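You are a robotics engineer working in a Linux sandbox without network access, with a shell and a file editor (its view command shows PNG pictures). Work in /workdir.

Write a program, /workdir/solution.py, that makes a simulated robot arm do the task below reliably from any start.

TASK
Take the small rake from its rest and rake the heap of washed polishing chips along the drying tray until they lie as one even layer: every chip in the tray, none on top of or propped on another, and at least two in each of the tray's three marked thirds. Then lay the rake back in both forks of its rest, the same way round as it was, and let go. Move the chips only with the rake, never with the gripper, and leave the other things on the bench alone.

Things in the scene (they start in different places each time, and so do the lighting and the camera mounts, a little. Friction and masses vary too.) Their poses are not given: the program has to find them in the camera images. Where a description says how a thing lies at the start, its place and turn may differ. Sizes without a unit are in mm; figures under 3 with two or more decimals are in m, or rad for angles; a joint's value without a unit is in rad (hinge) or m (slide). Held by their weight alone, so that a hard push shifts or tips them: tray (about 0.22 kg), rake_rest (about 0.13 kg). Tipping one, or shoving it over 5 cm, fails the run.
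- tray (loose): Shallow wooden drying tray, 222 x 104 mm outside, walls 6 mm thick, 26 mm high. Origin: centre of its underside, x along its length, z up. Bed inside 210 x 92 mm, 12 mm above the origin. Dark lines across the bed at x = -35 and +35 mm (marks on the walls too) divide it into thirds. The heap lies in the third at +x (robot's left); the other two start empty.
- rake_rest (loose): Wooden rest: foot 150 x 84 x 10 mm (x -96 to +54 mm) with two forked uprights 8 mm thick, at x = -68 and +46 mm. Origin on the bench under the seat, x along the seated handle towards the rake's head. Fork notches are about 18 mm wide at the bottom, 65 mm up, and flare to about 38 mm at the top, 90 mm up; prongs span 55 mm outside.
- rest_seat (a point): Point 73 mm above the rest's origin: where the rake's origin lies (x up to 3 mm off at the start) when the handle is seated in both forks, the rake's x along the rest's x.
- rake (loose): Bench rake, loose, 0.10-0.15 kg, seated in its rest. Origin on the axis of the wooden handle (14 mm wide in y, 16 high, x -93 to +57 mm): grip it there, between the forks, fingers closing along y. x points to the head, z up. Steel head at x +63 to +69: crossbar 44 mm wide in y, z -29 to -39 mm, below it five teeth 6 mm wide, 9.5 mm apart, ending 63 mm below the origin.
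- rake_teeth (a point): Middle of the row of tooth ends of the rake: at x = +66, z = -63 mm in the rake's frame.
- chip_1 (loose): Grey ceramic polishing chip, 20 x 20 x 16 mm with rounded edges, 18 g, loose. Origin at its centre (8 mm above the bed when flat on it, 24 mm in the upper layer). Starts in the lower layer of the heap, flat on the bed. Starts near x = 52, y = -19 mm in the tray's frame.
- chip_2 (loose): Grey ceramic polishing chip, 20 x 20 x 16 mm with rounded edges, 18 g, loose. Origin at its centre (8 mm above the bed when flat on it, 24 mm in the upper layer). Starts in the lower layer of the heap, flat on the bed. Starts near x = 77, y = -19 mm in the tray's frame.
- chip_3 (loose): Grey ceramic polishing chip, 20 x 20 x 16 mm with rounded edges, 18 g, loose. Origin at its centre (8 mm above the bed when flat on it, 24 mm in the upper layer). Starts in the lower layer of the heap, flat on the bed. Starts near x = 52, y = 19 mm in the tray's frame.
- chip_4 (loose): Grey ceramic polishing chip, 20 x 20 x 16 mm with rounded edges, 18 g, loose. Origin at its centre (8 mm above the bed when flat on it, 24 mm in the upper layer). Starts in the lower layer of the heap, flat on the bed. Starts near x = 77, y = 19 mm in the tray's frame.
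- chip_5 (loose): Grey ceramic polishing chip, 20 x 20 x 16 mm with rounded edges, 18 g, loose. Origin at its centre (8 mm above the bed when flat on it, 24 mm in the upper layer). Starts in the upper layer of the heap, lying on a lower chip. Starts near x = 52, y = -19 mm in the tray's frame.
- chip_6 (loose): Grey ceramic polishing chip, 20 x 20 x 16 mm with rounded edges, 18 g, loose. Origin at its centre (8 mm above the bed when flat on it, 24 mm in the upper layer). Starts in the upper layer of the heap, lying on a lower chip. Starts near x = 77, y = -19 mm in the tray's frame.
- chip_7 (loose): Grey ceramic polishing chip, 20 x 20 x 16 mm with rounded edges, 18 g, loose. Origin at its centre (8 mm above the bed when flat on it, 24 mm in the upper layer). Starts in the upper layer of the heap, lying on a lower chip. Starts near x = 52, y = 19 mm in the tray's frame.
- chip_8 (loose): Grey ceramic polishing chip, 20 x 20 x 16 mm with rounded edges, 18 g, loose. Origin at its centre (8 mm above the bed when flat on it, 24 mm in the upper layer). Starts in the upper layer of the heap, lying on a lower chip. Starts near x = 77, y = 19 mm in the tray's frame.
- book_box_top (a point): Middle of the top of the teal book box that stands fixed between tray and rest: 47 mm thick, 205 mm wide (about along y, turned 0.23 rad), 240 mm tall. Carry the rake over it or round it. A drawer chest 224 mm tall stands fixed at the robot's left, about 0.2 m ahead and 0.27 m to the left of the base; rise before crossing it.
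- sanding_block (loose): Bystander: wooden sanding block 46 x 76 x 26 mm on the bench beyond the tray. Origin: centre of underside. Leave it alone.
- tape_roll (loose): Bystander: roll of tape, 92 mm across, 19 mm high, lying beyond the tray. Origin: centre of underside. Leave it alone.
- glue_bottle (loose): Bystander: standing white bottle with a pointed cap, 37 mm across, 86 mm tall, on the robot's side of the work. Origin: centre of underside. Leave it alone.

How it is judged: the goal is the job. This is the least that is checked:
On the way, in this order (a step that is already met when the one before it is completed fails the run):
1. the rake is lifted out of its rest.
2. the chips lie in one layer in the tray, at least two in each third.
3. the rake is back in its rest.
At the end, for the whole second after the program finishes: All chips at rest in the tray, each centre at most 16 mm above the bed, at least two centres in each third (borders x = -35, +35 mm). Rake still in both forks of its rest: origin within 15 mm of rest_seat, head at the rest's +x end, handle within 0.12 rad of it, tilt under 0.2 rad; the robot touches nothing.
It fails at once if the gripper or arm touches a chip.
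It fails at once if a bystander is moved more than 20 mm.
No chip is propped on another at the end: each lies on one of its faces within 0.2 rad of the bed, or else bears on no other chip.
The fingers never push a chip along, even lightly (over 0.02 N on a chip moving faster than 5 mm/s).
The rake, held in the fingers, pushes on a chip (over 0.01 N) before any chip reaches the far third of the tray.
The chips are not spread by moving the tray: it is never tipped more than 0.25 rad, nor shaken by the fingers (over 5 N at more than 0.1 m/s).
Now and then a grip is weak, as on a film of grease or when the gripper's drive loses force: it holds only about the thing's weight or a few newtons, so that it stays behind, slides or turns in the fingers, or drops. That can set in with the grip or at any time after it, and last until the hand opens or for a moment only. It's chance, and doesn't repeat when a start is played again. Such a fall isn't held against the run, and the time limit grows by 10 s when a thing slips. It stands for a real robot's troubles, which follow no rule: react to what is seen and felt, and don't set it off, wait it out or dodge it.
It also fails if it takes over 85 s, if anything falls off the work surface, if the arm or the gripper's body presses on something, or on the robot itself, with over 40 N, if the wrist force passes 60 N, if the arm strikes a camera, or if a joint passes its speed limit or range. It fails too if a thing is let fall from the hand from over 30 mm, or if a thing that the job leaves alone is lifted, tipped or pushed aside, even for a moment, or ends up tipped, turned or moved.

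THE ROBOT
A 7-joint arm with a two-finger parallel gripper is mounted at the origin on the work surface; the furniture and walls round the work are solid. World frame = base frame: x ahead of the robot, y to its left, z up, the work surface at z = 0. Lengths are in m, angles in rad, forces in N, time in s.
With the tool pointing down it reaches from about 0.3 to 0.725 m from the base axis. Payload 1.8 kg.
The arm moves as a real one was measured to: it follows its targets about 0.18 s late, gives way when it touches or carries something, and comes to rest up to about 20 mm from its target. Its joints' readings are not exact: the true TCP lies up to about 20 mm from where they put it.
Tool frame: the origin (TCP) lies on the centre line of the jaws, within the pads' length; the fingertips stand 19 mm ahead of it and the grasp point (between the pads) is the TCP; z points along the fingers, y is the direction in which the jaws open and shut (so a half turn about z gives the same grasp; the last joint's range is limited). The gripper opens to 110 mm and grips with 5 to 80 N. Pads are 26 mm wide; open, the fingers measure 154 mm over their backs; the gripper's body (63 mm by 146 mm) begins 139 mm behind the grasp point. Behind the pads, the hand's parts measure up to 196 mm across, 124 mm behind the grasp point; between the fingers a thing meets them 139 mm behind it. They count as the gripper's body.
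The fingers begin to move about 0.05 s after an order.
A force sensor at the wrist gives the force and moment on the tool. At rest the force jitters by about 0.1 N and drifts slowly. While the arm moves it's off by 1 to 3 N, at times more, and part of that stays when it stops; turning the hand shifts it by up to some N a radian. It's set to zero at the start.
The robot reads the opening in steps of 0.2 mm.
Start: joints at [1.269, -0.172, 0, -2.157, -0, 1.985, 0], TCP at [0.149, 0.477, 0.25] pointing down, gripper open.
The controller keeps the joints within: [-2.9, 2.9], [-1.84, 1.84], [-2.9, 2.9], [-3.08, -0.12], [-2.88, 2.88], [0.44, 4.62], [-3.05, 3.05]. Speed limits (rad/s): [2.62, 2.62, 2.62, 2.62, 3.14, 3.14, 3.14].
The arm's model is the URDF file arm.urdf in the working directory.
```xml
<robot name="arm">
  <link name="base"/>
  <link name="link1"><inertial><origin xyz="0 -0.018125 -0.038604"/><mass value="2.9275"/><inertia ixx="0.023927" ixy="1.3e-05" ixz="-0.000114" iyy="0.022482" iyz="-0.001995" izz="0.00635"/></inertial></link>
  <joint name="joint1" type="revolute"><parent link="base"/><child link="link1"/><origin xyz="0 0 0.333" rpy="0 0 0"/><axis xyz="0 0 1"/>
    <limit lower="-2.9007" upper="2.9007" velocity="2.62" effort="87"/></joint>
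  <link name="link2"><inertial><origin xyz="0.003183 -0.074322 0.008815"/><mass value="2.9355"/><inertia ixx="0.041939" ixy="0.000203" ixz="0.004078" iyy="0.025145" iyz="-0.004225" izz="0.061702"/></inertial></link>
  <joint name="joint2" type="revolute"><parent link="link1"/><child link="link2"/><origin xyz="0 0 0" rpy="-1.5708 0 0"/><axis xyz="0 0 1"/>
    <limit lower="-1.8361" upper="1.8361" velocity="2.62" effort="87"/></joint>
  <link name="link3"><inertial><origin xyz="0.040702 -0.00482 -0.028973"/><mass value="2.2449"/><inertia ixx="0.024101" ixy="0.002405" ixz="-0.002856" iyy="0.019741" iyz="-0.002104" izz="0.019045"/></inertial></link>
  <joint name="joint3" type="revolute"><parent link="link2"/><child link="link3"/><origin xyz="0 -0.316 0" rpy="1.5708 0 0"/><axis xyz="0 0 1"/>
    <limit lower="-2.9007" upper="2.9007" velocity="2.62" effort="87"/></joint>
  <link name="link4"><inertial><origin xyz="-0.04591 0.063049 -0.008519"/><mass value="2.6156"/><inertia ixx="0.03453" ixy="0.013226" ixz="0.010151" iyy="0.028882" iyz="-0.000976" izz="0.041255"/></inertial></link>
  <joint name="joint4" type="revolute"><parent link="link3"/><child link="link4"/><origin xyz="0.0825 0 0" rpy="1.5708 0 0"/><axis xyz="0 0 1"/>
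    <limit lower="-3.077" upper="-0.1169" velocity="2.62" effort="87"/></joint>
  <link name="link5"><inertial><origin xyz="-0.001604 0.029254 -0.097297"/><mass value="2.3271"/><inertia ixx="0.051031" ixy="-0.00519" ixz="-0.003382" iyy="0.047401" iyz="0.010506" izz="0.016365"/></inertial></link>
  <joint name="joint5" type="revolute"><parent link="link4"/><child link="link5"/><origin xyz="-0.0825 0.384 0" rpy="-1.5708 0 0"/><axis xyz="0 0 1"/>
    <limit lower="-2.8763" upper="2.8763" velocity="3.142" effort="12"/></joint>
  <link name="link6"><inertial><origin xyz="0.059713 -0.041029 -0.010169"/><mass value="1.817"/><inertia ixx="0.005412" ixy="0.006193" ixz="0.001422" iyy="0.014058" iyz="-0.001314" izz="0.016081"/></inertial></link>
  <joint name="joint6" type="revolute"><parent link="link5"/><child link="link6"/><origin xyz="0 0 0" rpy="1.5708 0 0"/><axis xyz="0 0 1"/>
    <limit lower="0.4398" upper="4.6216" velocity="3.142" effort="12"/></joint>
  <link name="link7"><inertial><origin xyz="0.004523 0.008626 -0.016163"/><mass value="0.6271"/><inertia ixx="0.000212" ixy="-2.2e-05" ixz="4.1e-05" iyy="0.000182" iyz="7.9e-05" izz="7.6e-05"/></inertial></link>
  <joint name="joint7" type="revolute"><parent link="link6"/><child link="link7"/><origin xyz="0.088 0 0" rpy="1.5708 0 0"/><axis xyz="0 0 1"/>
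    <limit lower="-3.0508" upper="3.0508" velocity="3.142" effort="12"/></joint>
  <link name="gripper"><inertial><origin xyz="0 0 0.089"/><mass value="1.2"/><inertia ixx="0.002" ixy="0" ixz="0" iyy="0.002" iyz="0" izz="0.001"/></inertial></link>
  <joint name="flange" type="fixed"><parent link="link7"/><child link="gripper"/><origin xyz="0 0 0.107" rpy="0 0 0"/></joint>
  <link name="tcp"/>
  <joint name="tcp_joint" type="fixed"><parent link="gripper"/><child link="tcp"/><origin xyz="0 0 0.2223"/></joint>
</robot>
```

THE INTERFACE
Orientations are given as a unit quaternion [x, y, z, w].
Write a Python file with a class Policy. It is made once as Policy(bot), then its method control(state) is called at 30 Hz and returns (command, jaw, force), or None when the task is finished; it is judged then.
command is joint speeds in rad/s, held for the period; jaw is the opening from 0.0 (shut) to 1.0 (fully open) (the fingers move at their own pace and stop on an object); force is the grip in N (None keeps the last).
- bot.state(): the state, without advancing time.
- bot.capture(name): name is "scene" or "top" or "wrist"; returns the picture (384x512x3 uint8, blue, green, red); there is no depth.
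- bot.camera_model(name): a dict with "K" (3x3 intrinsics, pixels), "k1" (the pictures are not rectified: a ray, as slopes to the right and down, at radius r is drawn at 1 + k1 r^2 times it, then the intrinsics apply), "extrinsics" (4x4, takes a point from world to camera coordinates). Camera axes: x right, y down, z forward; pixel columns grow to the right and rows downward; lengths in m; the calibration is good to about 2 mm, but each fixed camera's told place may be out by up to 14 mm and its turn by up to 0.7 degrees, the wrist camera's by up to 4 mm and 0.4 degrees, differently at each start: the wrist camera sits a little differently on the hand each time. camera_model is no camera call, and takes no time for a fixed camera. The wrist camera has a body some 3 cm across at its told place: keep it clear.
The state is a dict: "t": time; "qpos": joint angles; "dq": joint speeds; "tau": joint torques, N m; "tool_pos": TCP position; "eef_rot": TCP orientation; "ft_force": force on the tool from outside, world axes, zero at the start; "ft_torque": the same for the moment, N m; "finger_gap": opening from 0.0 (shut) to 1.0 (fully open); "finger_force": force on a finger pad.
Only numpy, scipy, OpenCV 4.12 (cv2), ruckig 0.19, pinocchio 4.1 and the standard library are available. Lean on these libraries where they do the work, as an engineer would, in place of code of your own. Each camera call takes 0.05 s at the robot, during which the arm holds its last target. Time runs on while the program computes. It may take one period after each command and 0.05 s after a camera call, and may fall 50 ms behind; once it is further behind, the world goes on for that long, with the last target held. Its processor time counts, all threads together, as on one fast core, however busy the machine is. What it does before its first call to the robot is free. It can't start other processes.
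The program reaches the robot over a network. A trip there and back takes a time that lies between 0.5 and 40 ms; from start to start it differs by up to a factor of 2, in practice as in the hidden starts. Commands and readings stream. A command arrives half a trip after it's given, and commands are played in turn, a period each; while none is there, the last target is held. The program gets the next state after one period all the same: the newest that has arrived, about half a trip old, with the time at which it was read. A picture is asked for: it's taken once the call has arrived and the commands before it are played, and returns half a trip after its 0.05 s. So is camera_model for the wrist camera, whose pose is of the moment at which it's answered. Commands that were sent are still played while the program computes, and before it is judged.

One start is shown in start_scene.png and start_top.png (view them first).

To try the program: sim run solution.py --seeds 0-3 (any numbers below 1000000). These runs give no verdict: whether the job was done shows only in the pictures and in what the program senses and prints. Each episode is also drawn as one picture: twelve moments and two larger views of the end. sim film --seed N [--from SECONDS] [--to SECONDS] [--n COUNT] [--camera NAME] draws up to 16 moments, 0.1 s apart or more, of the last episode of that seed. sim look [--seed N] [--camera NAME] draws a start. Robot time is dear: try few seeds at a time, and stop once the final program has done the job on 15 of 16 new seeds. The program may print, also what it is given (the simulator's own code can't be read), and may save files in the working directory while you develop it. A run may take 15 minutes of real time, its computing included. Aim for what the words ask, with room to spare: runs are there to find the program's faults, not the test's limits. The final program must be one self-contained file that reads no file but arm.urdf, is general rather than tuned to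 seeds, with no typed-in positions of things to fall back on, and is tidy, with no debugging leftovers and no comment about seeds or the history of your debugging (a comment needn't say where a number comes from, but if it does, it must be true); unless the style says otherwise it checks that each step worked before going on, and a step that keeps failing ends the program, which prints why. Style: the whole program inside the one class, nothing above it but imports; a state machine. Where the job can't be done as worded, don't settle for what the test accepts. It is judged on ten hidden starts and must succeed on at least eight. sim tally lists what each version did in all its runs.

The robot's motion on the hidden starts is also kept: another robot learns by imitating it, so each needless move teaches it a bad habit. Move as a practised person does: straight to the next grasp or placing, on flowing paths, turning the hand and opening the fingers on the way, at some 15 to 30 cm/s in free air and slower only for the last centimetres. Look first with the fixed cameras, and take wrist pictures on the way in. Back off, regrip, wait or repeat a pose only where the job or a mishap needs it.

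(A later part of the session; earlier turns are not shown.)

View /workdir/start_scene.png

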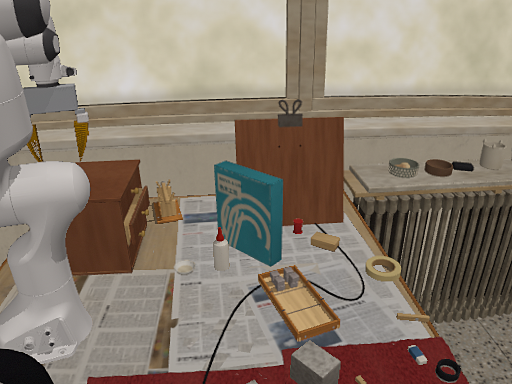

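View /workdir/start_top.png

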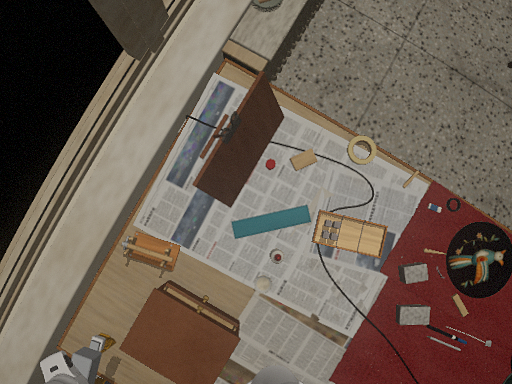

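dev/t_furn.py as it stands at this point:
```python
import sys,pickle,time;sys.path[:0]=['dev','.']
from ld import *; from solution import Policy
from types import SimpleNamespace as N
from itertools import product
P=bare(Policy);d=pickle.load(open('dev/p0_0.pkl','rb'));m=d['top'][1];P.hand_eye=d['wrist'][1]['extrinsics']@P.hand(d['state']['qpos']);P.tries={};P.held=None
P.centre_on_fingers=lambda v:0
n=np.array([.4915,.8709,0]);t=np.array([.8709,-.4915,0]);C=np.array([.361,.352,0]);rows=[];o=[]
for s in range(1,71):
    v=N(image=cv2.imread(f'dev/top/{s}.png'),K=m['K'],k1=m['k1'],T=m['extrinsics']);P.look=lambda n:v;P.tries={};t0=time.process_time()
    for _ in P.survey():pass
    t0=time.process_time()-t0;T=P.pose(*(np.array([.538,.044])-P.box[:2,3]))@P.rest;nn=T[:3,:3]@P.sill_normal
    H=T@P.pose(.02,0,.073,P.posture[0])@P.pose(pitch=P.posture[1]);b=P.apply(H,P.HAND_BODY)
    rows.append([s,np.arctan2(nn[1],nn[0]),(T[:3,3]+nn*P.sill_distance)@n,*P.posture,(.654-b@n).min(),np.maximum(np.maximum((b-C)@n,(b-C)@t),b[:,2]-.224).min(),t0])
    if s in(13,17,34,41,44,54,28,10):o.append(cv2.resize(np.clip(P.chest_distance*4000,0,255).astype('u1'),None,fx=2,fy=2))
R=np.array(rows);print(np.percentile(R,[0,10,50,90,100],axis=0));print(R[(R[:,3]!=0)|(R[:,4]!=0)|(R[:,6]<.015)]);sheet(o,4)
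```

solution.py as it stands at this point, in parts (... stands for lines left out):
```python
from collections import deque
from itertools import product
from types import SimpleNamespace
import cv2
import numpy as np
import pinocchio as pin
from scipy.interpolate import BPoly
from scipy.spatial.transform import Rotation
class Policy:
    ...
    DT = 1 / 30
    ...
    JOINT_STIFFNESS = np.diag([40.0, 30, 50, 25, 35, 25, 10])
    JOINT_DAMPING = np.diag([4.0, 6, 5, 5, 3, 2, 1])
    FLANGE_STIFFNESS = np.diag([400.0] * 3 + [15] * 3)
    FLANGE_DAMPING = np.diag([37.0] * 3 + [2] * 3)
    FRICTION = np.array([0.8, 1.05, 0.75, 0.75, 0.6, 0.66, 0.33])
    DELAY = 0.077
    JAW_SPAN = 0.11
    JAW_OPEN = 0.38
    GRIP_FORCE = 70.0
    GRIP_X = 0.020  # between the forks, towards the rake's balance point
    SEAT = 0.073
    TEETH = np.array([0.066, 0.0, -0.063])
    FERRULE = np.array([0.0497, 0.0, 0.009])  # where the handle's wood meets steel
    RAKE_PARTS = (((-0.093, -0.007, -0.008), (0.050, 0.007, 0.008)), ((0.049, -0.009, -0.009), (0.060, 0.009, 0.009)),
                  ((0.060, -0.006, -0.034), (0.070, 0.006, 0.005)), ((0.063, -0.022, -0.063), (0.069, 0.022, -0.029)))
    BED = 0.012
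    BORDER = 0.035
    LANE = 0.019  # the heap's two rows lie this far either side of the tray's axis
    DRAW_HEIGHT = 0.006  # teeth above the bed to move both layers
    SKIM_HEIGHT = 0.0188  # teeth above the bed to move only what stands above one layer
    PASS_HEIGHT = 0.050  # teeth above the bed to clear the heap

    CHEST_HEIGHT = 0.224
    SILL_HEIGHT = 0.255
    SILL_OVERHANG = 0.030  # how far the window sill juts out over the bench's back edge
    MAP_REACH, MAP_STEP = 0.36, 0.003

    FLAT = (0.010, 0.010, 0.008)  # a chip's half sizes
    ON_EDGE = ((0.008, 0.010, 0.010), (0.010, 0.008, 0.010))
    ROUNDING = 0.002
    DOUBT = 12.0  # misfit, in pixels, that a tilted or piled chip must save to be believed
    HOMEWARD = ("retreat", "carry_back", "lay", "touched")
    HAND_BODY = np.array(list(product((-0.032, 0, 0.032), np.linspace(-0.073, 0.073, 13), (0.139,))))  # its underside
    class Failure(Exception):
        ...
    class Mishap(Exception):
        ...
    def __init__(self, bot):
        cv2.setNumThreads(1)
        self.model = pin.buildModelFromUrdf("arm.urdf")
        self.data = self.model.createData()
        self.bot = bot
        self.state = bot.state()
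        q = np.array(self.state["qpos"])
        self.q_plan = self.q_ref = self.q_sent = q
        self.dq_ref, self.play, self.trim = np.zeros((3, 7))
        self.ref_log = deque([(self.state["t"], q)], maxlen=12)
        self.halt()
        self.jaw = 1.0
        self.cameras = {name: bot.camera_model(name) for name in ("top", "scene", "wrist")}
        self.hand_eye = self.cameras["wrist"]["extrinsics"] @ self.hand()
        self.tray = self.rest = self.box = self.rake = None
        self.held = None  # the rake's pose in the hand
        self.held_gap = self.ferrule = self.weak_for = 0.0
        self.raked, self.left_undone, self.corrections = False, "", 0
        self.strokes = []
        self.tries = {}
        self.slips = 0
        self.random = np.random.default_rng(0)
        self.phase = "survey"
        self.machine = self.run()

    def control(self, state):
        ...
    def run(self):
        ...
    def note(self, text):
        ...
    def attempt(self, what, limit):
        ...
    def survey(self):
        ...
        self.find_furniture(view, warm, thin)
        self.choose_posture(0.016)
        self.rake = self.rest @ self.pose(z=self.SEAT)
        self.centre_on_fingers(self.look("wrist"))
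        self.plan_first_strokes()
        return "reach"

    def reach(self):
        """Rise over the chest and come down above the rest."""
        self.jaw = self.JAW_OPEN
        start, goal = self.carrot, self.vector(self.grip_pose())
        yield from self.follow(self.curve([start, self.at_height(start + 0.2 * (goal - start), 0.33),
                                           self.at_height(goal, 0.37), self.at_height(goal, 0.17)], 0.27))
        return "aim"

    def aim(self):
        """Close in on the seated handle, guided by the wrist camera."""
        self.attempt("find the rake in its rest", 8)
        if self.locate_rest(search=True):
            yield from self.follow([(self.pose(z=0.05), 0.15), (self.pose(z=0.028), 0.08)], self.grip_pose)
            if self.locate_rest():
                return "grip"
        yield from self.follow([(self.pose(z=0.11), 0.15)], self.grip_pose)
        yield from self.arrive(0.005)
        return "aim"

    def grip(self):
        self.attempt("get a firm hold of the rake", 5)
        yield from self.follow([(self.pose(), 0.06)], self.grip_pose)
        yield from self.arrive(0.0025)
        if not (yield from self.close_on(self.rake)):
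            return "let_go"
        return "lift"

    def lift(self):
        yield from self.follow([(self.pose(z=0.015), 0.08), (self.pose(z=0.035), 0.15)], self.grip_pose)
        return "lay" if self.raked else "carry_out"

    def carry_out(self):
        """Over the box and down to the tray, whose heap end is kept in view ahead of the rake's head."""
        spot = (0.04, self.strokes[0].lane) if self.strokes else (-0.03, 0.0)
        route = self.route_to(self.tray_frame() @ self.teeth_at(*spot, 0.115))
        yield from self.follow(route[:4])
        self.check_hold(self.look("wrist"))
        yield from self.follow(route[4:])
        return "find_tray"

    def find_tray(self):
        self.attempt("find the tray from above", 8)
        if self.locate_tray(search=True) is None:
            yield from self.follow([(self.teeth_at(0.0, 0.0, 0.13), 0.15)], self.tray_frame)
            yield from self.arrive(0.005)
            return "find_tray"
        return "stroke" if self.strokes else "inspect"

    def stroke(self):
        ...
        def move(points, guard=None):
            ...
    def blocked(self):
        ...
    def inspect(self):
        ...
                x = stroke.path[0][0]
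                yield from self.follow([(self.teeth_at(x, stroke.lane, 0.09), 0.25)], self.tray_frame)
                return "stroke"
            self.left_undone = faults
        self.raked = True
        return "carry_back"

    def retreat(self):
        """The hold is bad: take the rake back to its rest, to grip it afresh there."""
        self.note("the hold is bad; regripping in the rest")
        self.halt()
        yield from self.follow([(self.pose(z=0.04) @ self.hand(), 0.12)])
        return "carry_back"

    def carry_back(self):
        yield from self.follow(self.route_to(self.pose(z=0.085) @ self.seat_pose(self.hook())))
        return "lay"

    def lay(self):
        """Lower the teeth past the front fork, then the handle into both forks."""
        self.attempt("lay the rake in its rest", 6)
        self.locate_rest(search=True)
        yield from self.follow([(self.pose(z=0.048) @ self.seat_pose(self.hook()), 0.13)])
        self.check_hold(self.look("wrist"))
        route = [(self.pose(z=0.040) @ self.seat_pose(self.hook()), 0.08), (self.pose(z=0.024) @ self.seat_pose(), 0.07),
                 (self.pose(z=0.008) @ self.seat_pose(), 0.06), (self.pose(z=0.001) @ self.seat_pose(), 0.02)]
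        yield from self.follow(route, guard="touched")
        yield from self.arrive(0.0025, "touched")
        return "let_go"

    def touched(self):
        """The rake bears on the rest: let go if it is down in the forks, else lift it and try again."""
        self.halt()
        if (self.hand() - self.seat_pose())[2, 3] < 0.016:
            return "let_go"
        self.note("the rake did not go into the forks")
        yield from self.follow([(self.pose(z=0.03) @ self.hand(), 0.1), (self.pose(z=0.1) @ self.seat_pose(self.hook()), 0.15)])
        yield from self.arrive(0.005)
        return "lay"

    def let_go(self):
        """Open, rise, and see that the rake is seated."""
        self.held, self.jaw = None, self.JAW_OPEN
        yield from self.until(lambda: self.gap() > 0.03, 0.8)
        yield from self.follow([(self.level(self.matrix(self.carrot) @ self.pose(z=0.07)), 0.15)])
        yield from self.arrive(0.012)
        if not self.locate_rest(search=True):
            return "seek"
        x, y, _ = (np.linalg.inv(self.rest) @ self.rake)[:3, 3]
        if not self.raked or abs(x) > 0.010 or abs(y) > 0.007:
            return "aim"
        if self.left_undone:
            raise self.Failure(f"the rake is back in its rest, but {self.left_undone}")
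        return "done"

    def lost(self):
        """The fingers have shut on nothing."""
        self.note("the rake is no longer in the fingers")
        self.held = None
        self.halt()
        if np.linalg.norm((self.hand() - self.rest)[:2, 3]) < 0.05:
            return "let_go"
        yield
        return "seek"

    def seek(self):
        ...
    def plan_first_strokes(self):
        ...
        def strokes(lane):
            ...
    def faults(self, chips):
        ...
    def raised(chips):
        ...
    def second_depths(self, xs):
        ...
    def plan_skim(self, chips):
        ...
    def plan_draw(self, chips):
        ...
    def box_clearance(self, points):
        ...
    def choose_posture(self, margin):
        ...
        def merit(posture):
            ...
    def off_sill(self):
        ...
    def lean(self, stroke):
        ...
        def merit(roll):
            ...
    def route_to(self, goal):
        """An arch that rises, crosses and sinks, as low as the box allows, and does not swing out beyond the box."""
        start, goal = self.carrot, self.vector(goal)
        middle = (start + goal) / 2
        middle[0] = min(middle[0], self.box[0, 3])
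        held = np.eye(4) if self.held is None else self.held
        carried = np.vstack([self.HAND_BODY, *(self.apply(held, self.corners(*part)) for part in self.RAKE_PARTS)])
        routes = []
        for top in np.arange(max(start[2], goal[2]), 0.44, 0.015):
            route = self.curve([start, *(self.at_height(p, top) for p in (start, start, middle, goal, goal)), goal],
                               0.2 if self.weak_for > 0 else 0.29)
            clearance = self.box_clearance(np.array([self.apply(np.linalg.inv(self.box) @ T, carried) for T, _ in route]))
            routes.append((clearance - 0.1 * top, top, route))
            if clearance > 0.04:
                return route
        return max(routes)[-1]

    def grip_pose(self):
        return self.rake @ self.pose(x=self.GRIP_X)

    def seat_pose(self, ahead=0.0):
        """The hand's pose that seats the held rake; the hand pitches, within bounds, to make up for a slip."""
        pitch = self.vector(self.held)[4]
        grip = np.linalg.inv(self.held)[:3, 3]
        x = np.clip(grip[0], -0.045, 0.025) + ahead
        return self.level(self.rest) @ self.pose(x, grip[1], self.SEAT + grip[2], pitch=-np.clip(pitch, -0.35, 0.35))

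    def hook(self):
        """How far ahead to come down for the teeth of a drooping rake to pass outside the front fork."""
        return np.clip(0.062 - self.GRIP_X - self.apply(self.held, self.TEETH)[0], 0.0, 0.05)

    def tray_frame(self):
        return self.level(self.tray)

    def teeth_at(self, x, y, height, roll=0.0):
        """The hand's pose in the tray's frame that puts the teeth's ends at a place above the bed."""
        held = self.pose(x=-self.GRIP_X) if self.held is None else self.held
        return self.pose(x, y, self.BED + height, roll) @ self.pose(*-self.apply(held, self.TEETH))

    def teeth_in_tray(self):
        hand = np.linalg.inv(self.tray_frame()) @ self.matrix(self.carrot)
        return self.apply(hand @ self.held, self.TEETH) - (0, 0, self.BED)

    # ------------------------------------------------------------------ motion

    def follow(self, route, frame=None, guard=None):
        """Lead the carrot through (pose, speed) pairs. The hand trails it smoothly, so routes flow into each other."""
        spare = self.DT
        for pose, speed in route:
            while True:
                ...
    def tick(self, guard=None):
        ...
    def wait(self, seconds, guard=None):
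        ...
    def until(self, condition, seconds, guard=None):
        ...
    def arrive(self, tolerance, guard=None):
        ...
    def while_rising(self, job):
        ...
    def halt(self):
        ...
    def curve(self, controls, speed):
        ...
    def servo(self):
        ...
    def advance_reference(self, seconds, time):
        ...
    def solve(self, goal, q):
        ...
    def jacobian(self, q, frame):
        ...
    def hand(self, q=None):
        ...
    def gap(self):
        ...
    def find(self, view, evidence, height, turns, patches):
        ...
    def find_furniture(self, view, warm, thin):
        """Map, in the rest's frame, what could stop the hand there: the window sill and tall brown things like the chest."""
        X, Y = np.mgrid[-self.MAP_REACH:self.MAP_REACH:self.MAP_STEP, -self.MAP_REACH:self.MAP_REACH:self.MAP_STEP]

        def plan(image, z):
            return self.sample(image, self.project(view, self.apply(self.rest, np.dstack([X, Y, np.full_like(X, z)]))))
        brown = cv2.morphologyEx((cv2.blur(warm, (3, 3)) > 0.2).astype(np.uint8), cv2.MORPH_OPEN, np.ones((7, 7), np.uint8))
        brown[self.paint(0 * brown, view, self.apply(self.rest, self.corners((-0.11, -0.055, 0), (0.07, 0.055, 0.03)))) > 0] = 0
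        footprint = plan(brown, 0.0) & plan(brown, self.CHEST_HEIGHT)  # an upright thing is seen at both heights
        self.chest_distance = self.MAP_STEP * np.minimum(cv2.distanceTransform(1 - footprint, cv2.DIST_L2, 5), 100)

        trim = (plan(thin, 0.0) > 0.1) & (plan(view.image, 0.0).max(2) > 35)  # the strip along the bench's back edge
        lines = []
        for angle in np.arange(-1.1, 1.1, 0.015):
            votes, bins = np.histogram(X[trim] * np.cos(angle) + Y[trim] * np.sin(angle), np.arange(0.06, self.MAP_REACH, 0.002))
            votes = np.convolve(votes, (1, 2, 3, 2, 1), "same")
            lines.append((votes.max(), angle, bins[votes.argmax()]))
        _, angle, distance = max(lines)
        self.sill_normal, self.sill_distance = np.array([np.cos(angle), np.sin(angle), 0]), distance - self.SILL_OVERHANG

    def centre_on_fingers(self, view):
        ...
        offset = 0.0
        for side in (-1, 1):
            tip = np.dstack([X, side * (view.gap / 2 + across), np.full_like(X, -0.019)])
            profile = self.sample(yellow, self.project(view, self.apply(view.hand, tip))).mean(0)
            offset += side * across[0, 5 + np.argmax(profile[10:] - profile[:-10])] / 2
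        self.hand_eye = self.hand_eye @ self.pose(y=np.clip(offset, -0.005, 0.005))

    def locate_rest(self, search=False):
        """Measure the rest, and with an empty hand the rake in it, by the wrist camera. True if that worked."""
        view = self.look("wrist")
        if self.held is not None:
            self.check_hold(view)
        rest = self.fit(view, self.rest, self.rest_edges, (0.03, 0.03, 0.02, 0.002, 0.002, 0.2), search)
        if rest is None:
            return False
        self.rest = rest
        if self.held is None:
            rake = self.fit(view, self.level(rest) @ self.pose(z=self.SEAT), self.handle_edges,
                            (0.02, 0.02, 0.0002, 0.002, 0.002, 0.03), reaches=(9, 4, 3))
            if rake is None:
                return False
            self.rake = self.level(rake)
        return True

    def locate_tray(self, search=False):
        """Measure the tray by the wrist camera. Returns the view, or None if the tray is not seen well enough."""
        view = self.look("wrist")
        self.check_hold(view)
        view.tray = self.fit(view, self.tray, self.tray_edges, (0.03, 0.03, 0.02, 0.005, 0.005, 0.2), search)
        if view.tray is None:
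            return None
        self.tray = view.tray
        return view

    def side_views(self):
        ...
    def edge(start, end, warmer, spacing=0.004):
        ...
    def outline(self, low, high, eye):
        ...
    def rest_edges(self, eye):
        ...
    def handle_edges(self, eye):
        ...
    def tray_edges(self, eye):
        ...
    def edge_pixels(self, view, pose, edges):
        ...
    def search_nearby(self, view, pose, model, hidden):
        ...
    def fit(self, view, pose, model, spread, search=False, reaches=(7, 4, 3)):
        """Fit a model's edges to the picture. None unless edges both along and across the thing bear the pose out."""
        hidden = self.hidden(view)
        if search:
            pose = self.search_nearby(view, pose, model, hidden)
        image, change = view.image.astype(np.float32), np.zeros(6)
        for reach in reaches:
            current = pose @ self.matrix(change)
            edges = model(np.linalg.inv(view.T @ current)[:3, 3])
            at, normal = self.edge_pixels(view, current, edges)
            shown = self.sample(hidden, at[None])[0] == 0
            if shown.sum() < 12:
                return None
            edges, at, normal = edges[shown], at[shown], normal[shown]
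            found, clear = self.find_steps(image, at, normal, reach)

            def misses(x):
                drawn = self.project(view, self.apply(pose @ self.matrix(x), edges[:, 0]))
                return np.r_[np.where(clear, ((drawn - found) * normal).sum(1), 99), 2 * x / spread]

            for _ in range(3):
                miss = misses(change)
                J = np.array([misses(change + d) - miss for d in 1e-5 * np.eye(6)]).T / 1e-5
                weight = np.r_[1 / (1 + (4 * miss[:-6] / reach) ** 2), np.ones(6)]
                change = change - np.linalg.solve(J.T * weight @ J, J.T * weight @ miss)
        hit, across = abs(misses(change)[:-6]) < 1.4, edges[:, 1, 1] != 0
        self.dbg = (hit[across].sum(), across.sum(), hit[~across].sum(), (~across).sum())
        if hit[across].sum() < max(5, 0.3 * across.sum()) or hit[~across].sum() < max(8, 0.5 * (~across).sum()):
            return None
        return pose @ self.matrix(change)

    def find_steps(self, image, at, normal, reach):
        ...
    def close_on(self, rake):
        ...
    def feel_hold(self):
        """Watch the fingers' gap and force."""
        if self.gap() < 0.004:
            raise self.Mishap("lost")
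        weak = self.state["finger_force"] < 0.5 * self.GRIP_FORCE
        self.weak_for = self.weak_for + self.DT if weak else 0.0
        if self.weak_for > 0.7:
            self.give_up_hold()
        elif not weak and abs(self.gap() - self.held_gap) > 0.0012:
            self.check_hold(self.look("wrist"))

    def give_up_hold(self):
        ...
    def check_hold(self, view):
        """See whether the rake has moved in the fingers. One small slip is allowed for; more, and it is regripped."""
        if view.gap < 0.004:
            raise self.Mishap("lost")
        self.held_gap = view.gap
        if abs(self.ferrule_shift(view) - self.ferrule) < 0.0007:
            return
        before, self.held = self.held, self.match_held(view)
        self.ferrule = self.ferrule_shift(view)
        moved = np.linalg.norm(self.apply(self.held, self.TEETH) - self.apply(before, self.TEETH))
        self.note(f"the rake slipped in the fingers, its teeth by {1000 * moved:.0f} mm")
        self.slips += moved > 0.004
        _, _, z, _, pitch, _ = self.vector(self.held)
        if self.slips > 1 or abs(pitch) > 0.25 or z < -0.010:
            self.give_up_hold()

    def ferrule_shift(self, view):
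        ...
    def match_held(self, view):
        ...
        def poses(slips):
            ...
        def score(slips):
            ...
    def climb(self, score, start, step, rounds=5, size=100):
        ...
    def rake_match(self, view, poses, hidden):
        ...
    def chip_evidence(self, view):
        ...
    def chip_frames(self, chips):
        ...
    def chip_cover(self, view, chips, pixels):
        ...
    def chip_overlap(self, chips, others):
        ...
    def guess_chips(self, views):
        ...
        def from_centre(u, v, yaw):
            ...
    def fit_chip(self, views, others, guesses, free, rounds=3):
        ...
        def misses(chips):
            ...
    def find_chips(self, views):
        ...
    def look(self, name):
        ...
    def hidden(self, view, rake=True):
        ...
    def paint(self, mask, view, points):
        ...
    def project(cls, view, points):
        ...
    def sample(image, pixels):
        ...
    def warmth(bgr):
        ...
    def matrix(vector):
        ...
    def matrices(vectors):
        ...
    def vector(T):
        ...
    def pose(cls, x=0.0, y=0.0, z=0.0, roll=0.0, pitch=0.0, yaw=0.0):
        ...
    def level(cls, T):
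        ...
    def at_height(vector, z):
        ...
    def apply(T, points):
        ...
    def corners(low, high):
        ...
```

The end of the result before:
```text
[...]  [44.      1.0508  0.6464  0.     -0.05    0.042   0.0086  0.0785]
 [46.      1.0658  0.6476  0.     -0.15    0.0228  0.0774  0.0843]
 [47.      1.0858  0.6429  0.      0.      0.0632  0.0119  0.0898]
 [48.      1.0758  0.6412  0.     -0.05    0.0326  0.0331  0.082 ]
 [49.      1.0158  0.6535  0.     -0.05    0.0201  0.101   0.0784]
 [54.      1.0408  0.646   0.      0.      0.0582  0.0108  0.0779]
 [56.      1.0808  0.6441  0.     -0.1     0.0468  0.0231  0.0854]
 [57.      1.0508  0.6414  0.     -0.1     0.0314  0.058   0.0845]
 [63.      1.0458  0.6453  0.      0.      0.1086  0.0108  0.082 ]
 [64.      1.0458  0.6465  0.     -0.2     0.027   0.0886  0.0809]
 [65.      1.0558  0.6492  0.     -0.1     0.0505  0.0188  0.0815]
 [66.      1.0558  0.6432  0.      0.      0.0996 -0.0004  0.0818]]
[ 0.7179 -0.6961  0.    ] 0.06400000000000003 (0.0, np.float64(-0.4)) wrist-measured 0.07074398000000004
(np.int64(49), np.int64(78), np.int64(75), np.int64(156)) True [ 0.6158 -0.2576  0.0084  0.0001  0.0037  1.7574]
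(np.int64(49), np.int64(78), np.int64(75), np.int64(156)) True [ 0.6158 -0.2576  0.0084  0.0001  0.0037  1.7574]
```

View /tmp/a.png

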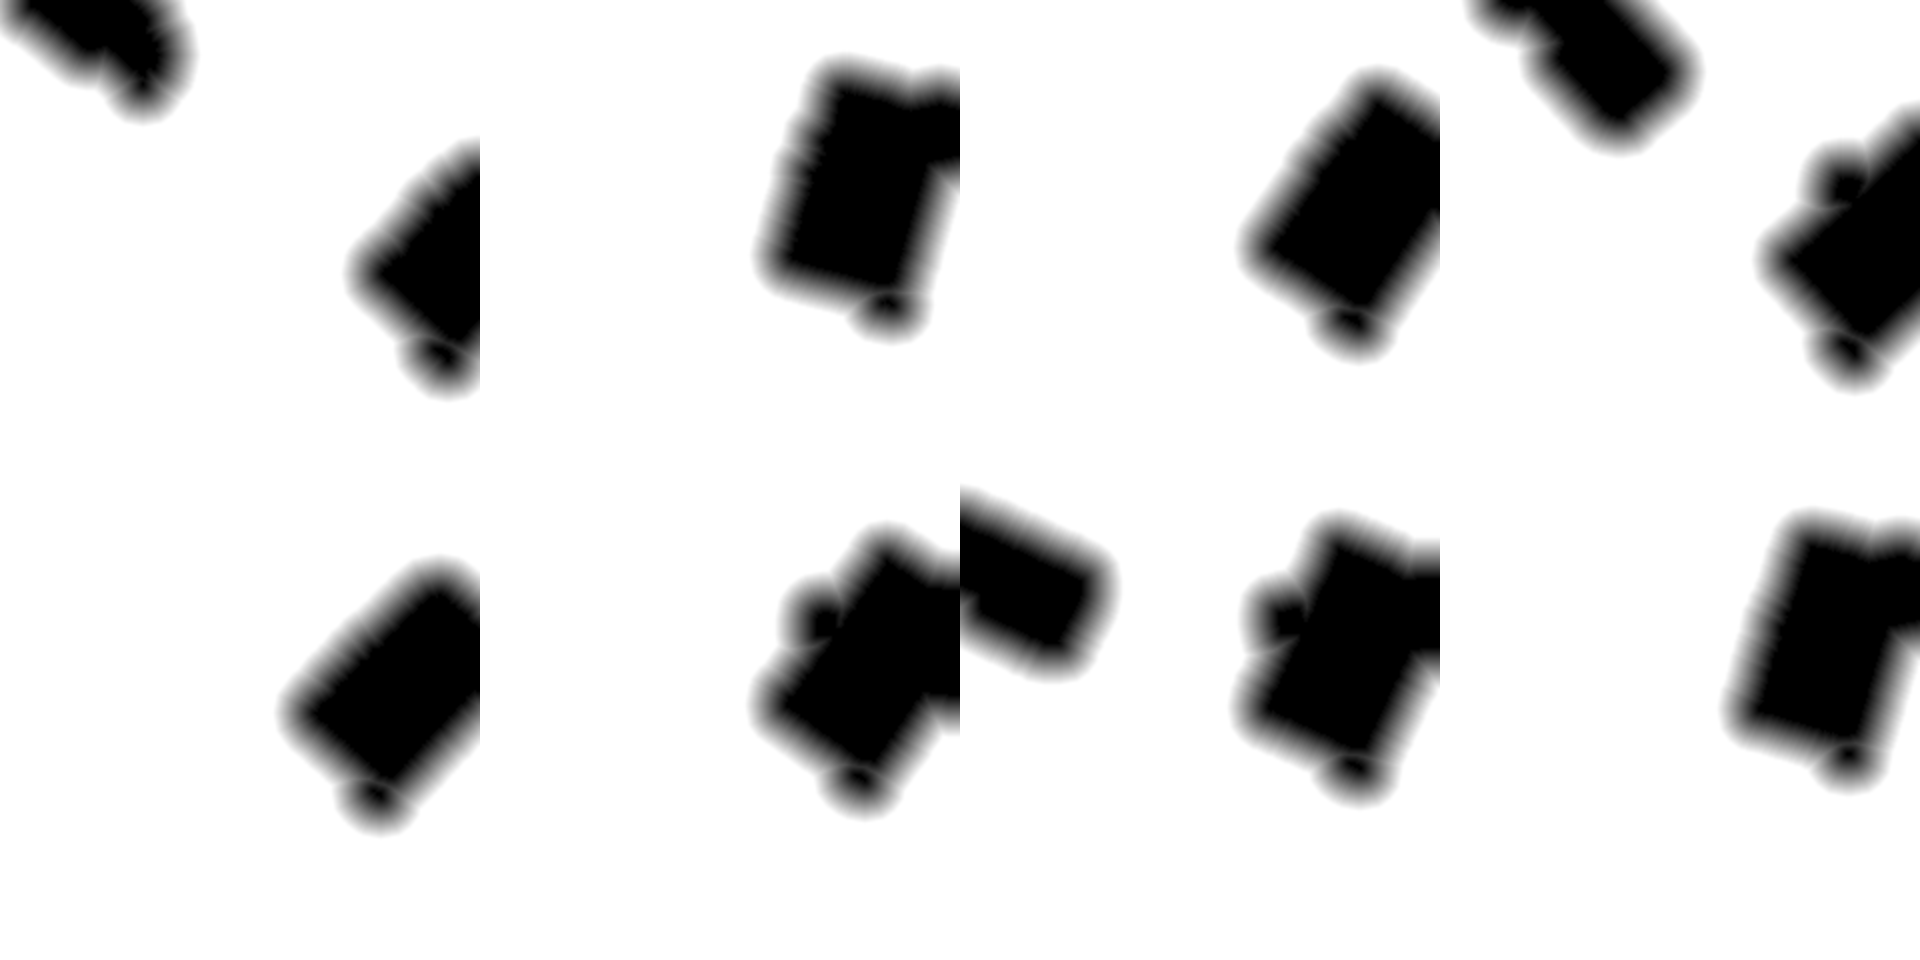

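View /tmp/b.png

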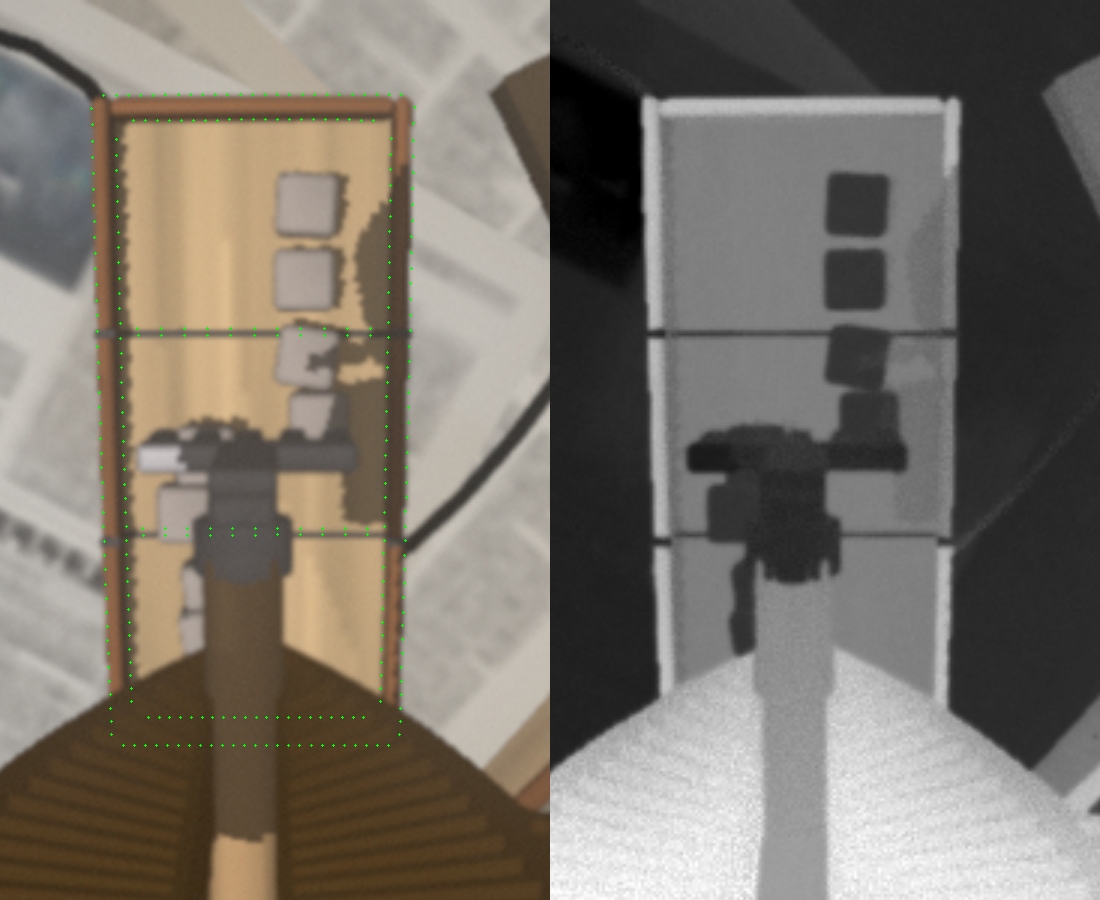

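```bash
cd /workdir; python - <<'E'
s=open('solution.py').read()
def between(a,b,new):
    global s
    i=s.index(a); j=s.index(b,i); s=s[:i]+new+s[j:]
def rep(a,b):
    global s
    assert s.count(a)==1,(a,s.count(a)); s=s.replace(a,b)
between("        brown = cv2.morphologyEx","        brown[self.paint",'''        brown = (cv2.blur(warm, (2, 2)) > 0.18).astype(np.uint8)
        brown &= cv2.dilate(cv2.erode(brown, np.ones((7, 7))), np.ones((13, 13)))  # thin things are dropped
''')
rep("plan(brown, 0.0) & plan","plan(cv2.dilate(brown, np.ones((5, 5))), 0.0) & plan")
rep("SILL_OVERHANG = 0.030","SILL_OVERHANG = 0.025")
rep("max(8, 0.5 * (~across).sum())","max(8, 0.35 * (~across).sum())")
between("    def reach(self):","    def carry_out",'''    def reach(self):
        """Rise over the chest and come down above the rest."""
        self.jaw = self.JAW_OPEN
        start, goal = self.carrot, self.vector(self.off_sill() @ self.grip_pose())
        yield from self.follow(self.curve([start, self.at_height(start + 0.2 * (goal - start), 0.33),
                                           self.at_height(goal, 0.37), self.at_height(goal, 0.17)], 0.27))
        return "aim"

    def aim(self):
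        """Close in on the seated handle, guided by the wrist camera."""
        self.attempt("find the rake in its rest", 8)
        if self.locate_rest(self.look("wrist"), search=True):
            self.rake = self.level(self.rest) @ self.pose(z=self.SEAT)
            yield from self.follow([(self.above_grip(0.05), 0.15), (self.above_grip(0.028), 0.08)], guard="obstructed")
            view = self.look("wrist")
            if self.locate_rest(view) and self.locate_handle(view):
                return "grip"
        yield from self.follow([(self.above_grip(0.10), 0.15)])
        yield from self.arrive(0.005)
        return "seek" if self.tries["find the rake in its rest"] % 3 == 0 else "aim"

    def grip(self):
        self.attempt("get a firm hold of the rake", 6)
        yield from self.follow([(self.grip_pose(), 0.06)], guard="obstructed")
        yield from self.arrive(0.0025, "obstructed")
        return "lift" if (yield from self.close_on(self.rake)) else "let_go"

    def obstructed(self):
        """The hand met something on its way down to the handle: rise and come again with more room."""
        self.attempt("reach the handle", 3)
        self.note("the hand met something above the rest")
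        self.halt()
        yield from self.follow([(self.pose(z=0.02) @ self.hand(), 0.1)])
        self.choose_posture(0.016 + 0.015 * self.tries["reach the handle"])
        yield from self.follow([(self.above_grip(0.09), 0.15)])
        yield from self.arrive(0.01)
        return "aim"

    def lift(self):
        """Straight up until the teeth are level with the prongs' tops."""
        yield from self.follow([(self.above_grip(0.015), 0.08), (self.above_grip(0.04), 0.15), (self.above_grip(0.07), 0.22)])
        return "lay" if self.raked else "carry_out"

''')
between("    def retreat(self","    def touched",'''    def retreat(self):
        """The hold is bad: take the rake back to its rest, to grip it afresh there."""
        self.note("the hold is bad; regripping in the rest")
        self.carrot = self.vector(self.hand(self.q_plan))
        if np.linalg.norm((self.hand() - self.rest)[:2, 3]) < 0.05:
            return "lay"
        yield from self.follow([(self.pose(z=0.04) @ self.matrix(self.carrot), 0.12)])
        return "carry_back"

    def carry_back(self):
        yield from self.follow(self.route_to(self.pose(z=0.085) @ self.seat_pose(self.hook())))
        return "lay"

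    def lay(self):
        """Lower the teeth past the front fork, then the handle into both forks."""
        self.attempt("lay the rake in its rest", 7)
        view = self.look("wrist")
        self.check_hold(view)
        self.locate_rest(view, search=True)  # failing that, the rest is where it was last seen
        if self.carrot[2] > self.seat_pose()[2, 3] + 0.048:
            yield from self.follow([(self.pose(z=0.048) @ self.seat_pose(self.hook()), 0.13)], guard="touched")
            self.check_hold(self.look("wrist"))
        steps = ((0.040, self.hook(), 0.08), (0.024, 0, 0.07), (0.008, 0, 0.06), (0.001, 0, 0.02))
        route = [(self.pose(z=z) @ self.seat_pose(ahead), speed) for z, ahead, speed in steps]
        yield from self.follow([step for step in route[:-1] if step[0][2, 3] < self.carrot[2]] + route[-1:], guard="touched")
        yield from self.arrive(0.0025, "touched")
        return "let_go"

''')
between("        yield from self.follow([(self.level(self.matrix(self.carrot)","        x, y, _ = (np.linalg.inv(self.rest)",'''        height = self.rest[2, 3] + self.SEAT + 0.07
        yield from self.follow([(self.matrix(self.at_height(self.carrot, height)), 0.15)])
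        yield from self.arrive(0.012)
        view = self.look("wrist")
        if not (self.locate_rest(view, search=True) and self.locate_handle(view)):
            return "seek"
''')
rep('''        self.held = None
        self.halt()
''','''        self.held = None
        self.carrot = self.vector(self.hand(self.q_plan))
''')
between("    def grip_pose(self","    def teeth_in_tray",'''    def grip_pose(self):
        return self.rake @ self.pose(x=self.GRIP_X, roll=self.posture[0]) @ self.pose(pitch=self.posture[1])

    def above_grip(self, height):
        return self.pose(z=height) @ self.grip_pose()

    def seat_pose(self, ahead=0.0):
        """The hand's pose that seats the held rake; the hand pitches, within bounds, to make up for a slip."""
        x, _, z = np.linalg.inv(self.held)[:3, 3]
        pitch = self.posture[1] + np.clip(-self.vector(self.held)[4] - self.posture[1], -0.3, 0.2)
        seat = self.level(self.rest) @ self.pose(z=self.SEAT, roll=self.posture[0])
        return seat @ self.pose(np.clip(x, -0.045, 0.025) + ahead, 0, z, pitch=pitch)

    def hook(self):
        """How far ahead to come down for the teeth of a drooping rake to pass outside the front fork."""
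        reach = self.apply(self.pose(pitch=self.posture[1]) @ self.held, self.TEETH)[0]
        return np.clip(0.062 - np.linalg.inv(self.held)[0, 3] - reach, 0.0, 0.05)

    def tray_frame(self):
        return self.level(self.tray)

    def teeth_at(self, x, y, height, roll=0.0):
        """The hand's pose in the tray's frame that puts the teeth's ends at a place above the bed."""
        pitch = self.pose(pitch=self.posture[1])
        held = np.linalg.inv(self.pose(x=self.GRIP_X) @ pitch) if self.held is None else self.held
        return self.pose(x, y, self.BED + height, roll) @ pitch @ self.pose(*-self.apply(held, self.TEETH))

''')
between("    def locate_rest(self","    def locate_tray",'''    def locate_rest(self, view, search=False):
        """Measure the rest in a wrist view. True if that worked."""
        rest = self.fit(view, self.rest, self.rest_edges, (0.03, 0.03, 0.02, 0.002, 0.002, 0.2), search)
        self.rest = self.rest if rest is None else rest
        return rest is not None

    def locate_handle(self, view):
        """Measure the rake where it lies in its rest. True if it is there."""
        rake = self.fit(view, self.level(self.rest) @ self.pose(z=self.SEAT), self.handle_edges,
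                        (0.02, 0.02, 0.0002, 0.002, 0.002, 0.03), reaches=(14, 4, 3))
        self.rake = self.rake if rake is None else self.level(rake)
        return rake is not None

''')
rep('''        _, _, z, _, pitch, _ = self.vector(self.held)
        if self.slips > 1 or abs(pitch) > 0.25 or z < -0.010:''','''        turned, slid = self.vector(self.held)[4] + self.posture[1], np.linalg.inv(self.held)[2, 3]
        if self.slips > 1 or abs(turned) > 0.25 or slid > 0.010:''')
rep("self.weak_for > 0.7","self.weak_for > 0.35")
rep('''        routes = []
        for top in np.arange(max(start[2], goal[2]), 0.44, 0.015):
            route = self.curve([start, *(self.at_height(p, top) for p in (start, start, middle, goal, goal)), goal],
                               0.2 if self.weak_for > 0 else 0.29)
''','''        rise, sink = (self.vector(self.off_sill() @ self.matrix(end)) if np.linalg.norm(end[:2] - self.rest[:2, 3]) < 0.08
                      else end for end in (start, goal))
        routes = []
        for top in np.arange(max(start[2], goal[2]), 0.44, 0.015):
            route = self.curve([start, *(self.at_height(p, top) for p in (rise, rise, middle, sink, sink)), goal],
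                               0.2 if self.weak_for > 0 else 0.29)
''')
open('solution.py','w').write(s)
E
python dev/t_furn.py | awk 'NR<6 || $5!="0." || $8<0.012'; cat solution.py dev/logger.py > dev/try.py; sim run dev/try.py --seeds 10,28,34,13
```

```text
[[ 1.      1.0158  0.642   0.     -0.35    0.0054 -0.0056  0.0719]
 [ 7.9     1.0258  0.6461  0.     -0.15    0.021   0.0102  0.0766]
 [35.5     1.0508  0.6528  0.      0.      0.0452  0.0324  0.0823]
 [63.1     1.0758  0.6594  0.      0.      0.1028  0.0731  0.0867]
 [70.      1.0858  0.6666  0.04    0.05    0.2022  0.1047  0.0943]]
 [10.      1.0708  0.6524  0.     -0.35    0.0209  0.0934  0.0808]
 [11.      1.0408  0.6593  0.     -0.05    0.0386  0.0737  0.0853]
 [19.      1.0708  0.6465  0.     -0.25    0.0261  0.0288  0.0719]
 [26.      1.0458  0.6478  0.     -0.05    0.0536  0.0104  0.0781]
 [28.      1.0758  0.6535  0.     -0.35    0.0178  0.0441  0.0847]
 [29.      1.0508  0.6501  0.     -0.1     0.0258  0.04    0.0852]
 [30.      1.0258  0.6546  0.     -0.15    0.0369  0.0327  0.0814]
 [31.      1.0408  0.657   0.     -0.15    0.0286  0.0669  0.0887]
 [34.      1.0858  0.6484  0.     -0.1     0.021   0.0027  0.082 ]
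 [36.      1.0558  0.6455  0.     -0.15    0.029   0.0411  0.0794]
 [37.      1.0358  0.6592  0.     -0.05    0.0556  0.0236  0.0867]
 [41.      1.0308  0.6547  0.     -0.05    0.0161  0.0192  0.0824]
 [43.      1.0658  0.6527  0.     -0.15    0.0256  0.0717  0.0839]
 [44.      1.0508  0.6514  0.     -0.05    0.042   0.0086  0.0871]
 [46.      1.0658  0.6526  0.     -0.1     0.0172  0.073   0.0907]
 [48.      1.0758  0.6462  0.     -0.05    0.0326  0.0331  0.0845]
 [56.      1.0808  0.6491  0.     -0.05    0.0404  0.0203  0.0822]
 [57.      1.0508  0.6464  0.     -0.05    0.0259  0.0536  0.083 ]
 [64.      1.0458  0.6515  0.     -0.15    0.0211  0.0847  0.0773]
 [65.      1.0558  0.6542  0.     -0.05    0.0437  0.0253  0.0723]
 [66.      1.0558  0.6482  0.      0.05    0.0936  0.0047  0.0756]]
seed 10: ran (27.06 s, 0.07 s of it while the program computed)
  peaks (forces smoothed over 0.04 s; joint_speed as a share of its limit): {'wrist_N': 2.53, 'joint_speed': 0.37}
  printed:
    RUN 348
      fit 2.75 aim wrist rest_edges None [ 2 17 23 23]
    5.8 s: the hold is bad; regripping in the rest
    5.9 s: the rake slipped in the fingers, its teeth by 8 mm
    6.0 s: the rake is no longer in the fingers
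      chips 20.5 (77,-17,f g-2) (53,-17,f g-4) (28,-19,e g-9) (13,-11,e g-12) (-6,17,f g-4) (-26,23,f g-3) (-55,19,f g-4) (-74,18,f g0)
    reach@0.0 aim@1.9 grip@4.2 lift@5.3 lay@5.8 let_go@6.0 aim@6.6 grip@7.2 lift@8.2 carry_out@8.8 stroke@11.8 inspect@18.4 carry_back@20.5 lay@23.1 let_go@24.7 done@25.6
seed 28: ran (43.54 s, 0.14 s of it while the program computed)
  peaks (forces smoothed over 0.04 s; joint_speed as a share of its limit): {'wrist_N': 2.83, 'joint_speed': 0.46}
  printed:
    RUN 2ae
      chips 15.5 (77,-18,f g-5) (54,-22,f g-7) (15,-24,f g0) (-6,22,f g-12) (-15,-23,e g0) (-25,19,f g-5) (-78,22,e g-1) (-98,26,e g-2)
      fit 18.01 lay wrist rest_edges None [5 7 4 5]
      fit 22.62 lay wrist rest_edges None [ 7 13  5  7]
    31.8 s: the hold is bad; regripping in the rest
    31.8 s: the rake slipped in the fingers, its teeth by 4 mm
      fit 31.82 lay wrist rest_edges None [ 5 13  5  7]
    32.1 s: the rake is no longer in the fingers
      fit 34.92 lay wrist rest_edges None [ 7 13  5  7]
    39.5 s: the hold is bad; regripping in the rest
    Stopped in state 'grip' at 42.1 s: could not get a firm hold of the rake in 6 tries
    reach@0.0 aim@1.8 grip@2.5 lift@3.5 carry_out@4.1 stroke@6.9 inspect@13.4 carry_back@15.5 lay@17.9 let_go@19.5 aim@20.4 grip@21.0 lift@22.0 lay@22.6 let_go@24.0 aim@24.9 grip@25.5 lift@26.6 lay@27.1 let_go@28.6 aim@29.6 grip@30.1 lift@31.2 lay@31.8 let_go@32.1 aim@32.8 grip@33.3 lift@34.3 lay@34.9 let_go@36.3 aim@37.3 grip@37.8 lift@39.0 lay@39.5 let_go@40.6 aim@41.5 grip@42.1
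seed 34: ran (22.87 s, 0.13 s of it while the program computed)
  peaks (forces smoothed over 0.04 s; joint_speed as a share of its limit): {'wrist_N': 2.45, 'joint_speed': 0.38}
  printed:
    RUN 6e8
      chips 16.2 (78,-22,f g-0) (53,-21,f g-1) (26,-18,e g-11) (11,-17,e g-16) (-4,21,f g-5) (-23,18,f g-4) (-51,17,f g-5) (-71,18,e g-17)
      fit 19.0 lay wrist rest_edges None [ 2  2 31 31]
    reach@0.0 aim@1.6 grip@2.3 lift@3.4 carry_out@3.9 stroke@7.2 inspect@14.0 carry_back@16.2 lay@18.9 let_go@20.5 done@21.4
seed 13: ran (22.26 s, 0.07 s of it while the program computed)
  peaks (forces smoothed over 0.04 s; joint_speed as a share of its limit): {'wrist_N': 3.41, 'joint_speed': 0.23}
  printed:
    RUN 83b
      chips 15.8 (78,-22,f g-2) (52,-19,f g-1) (28,-22,e g-8) (12,-25,e g-14) (-3,24,f g-5) (-23,23,f g-3) (-53,20,f g-4) (-71,20,e g-11)
    reach@0.0 aim@1.7 grip@2.4 lift@3.4 carry_out@4.0 stroke@6.9 inspect@13.7 carry_back@15.8 lay@18.3 let_go@19.9 done@20.8
seed 10 drawn, picture: /workdir/pics/film_22_10.png
seed 13 drawn, picture: /workdir/pics/film_22_13.png
seed 28 drawn, picture: /workdir/pics/film_22_28.png
seed 34 drawn, picture: /workdir/pics/film_22_34.png
4 run
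```

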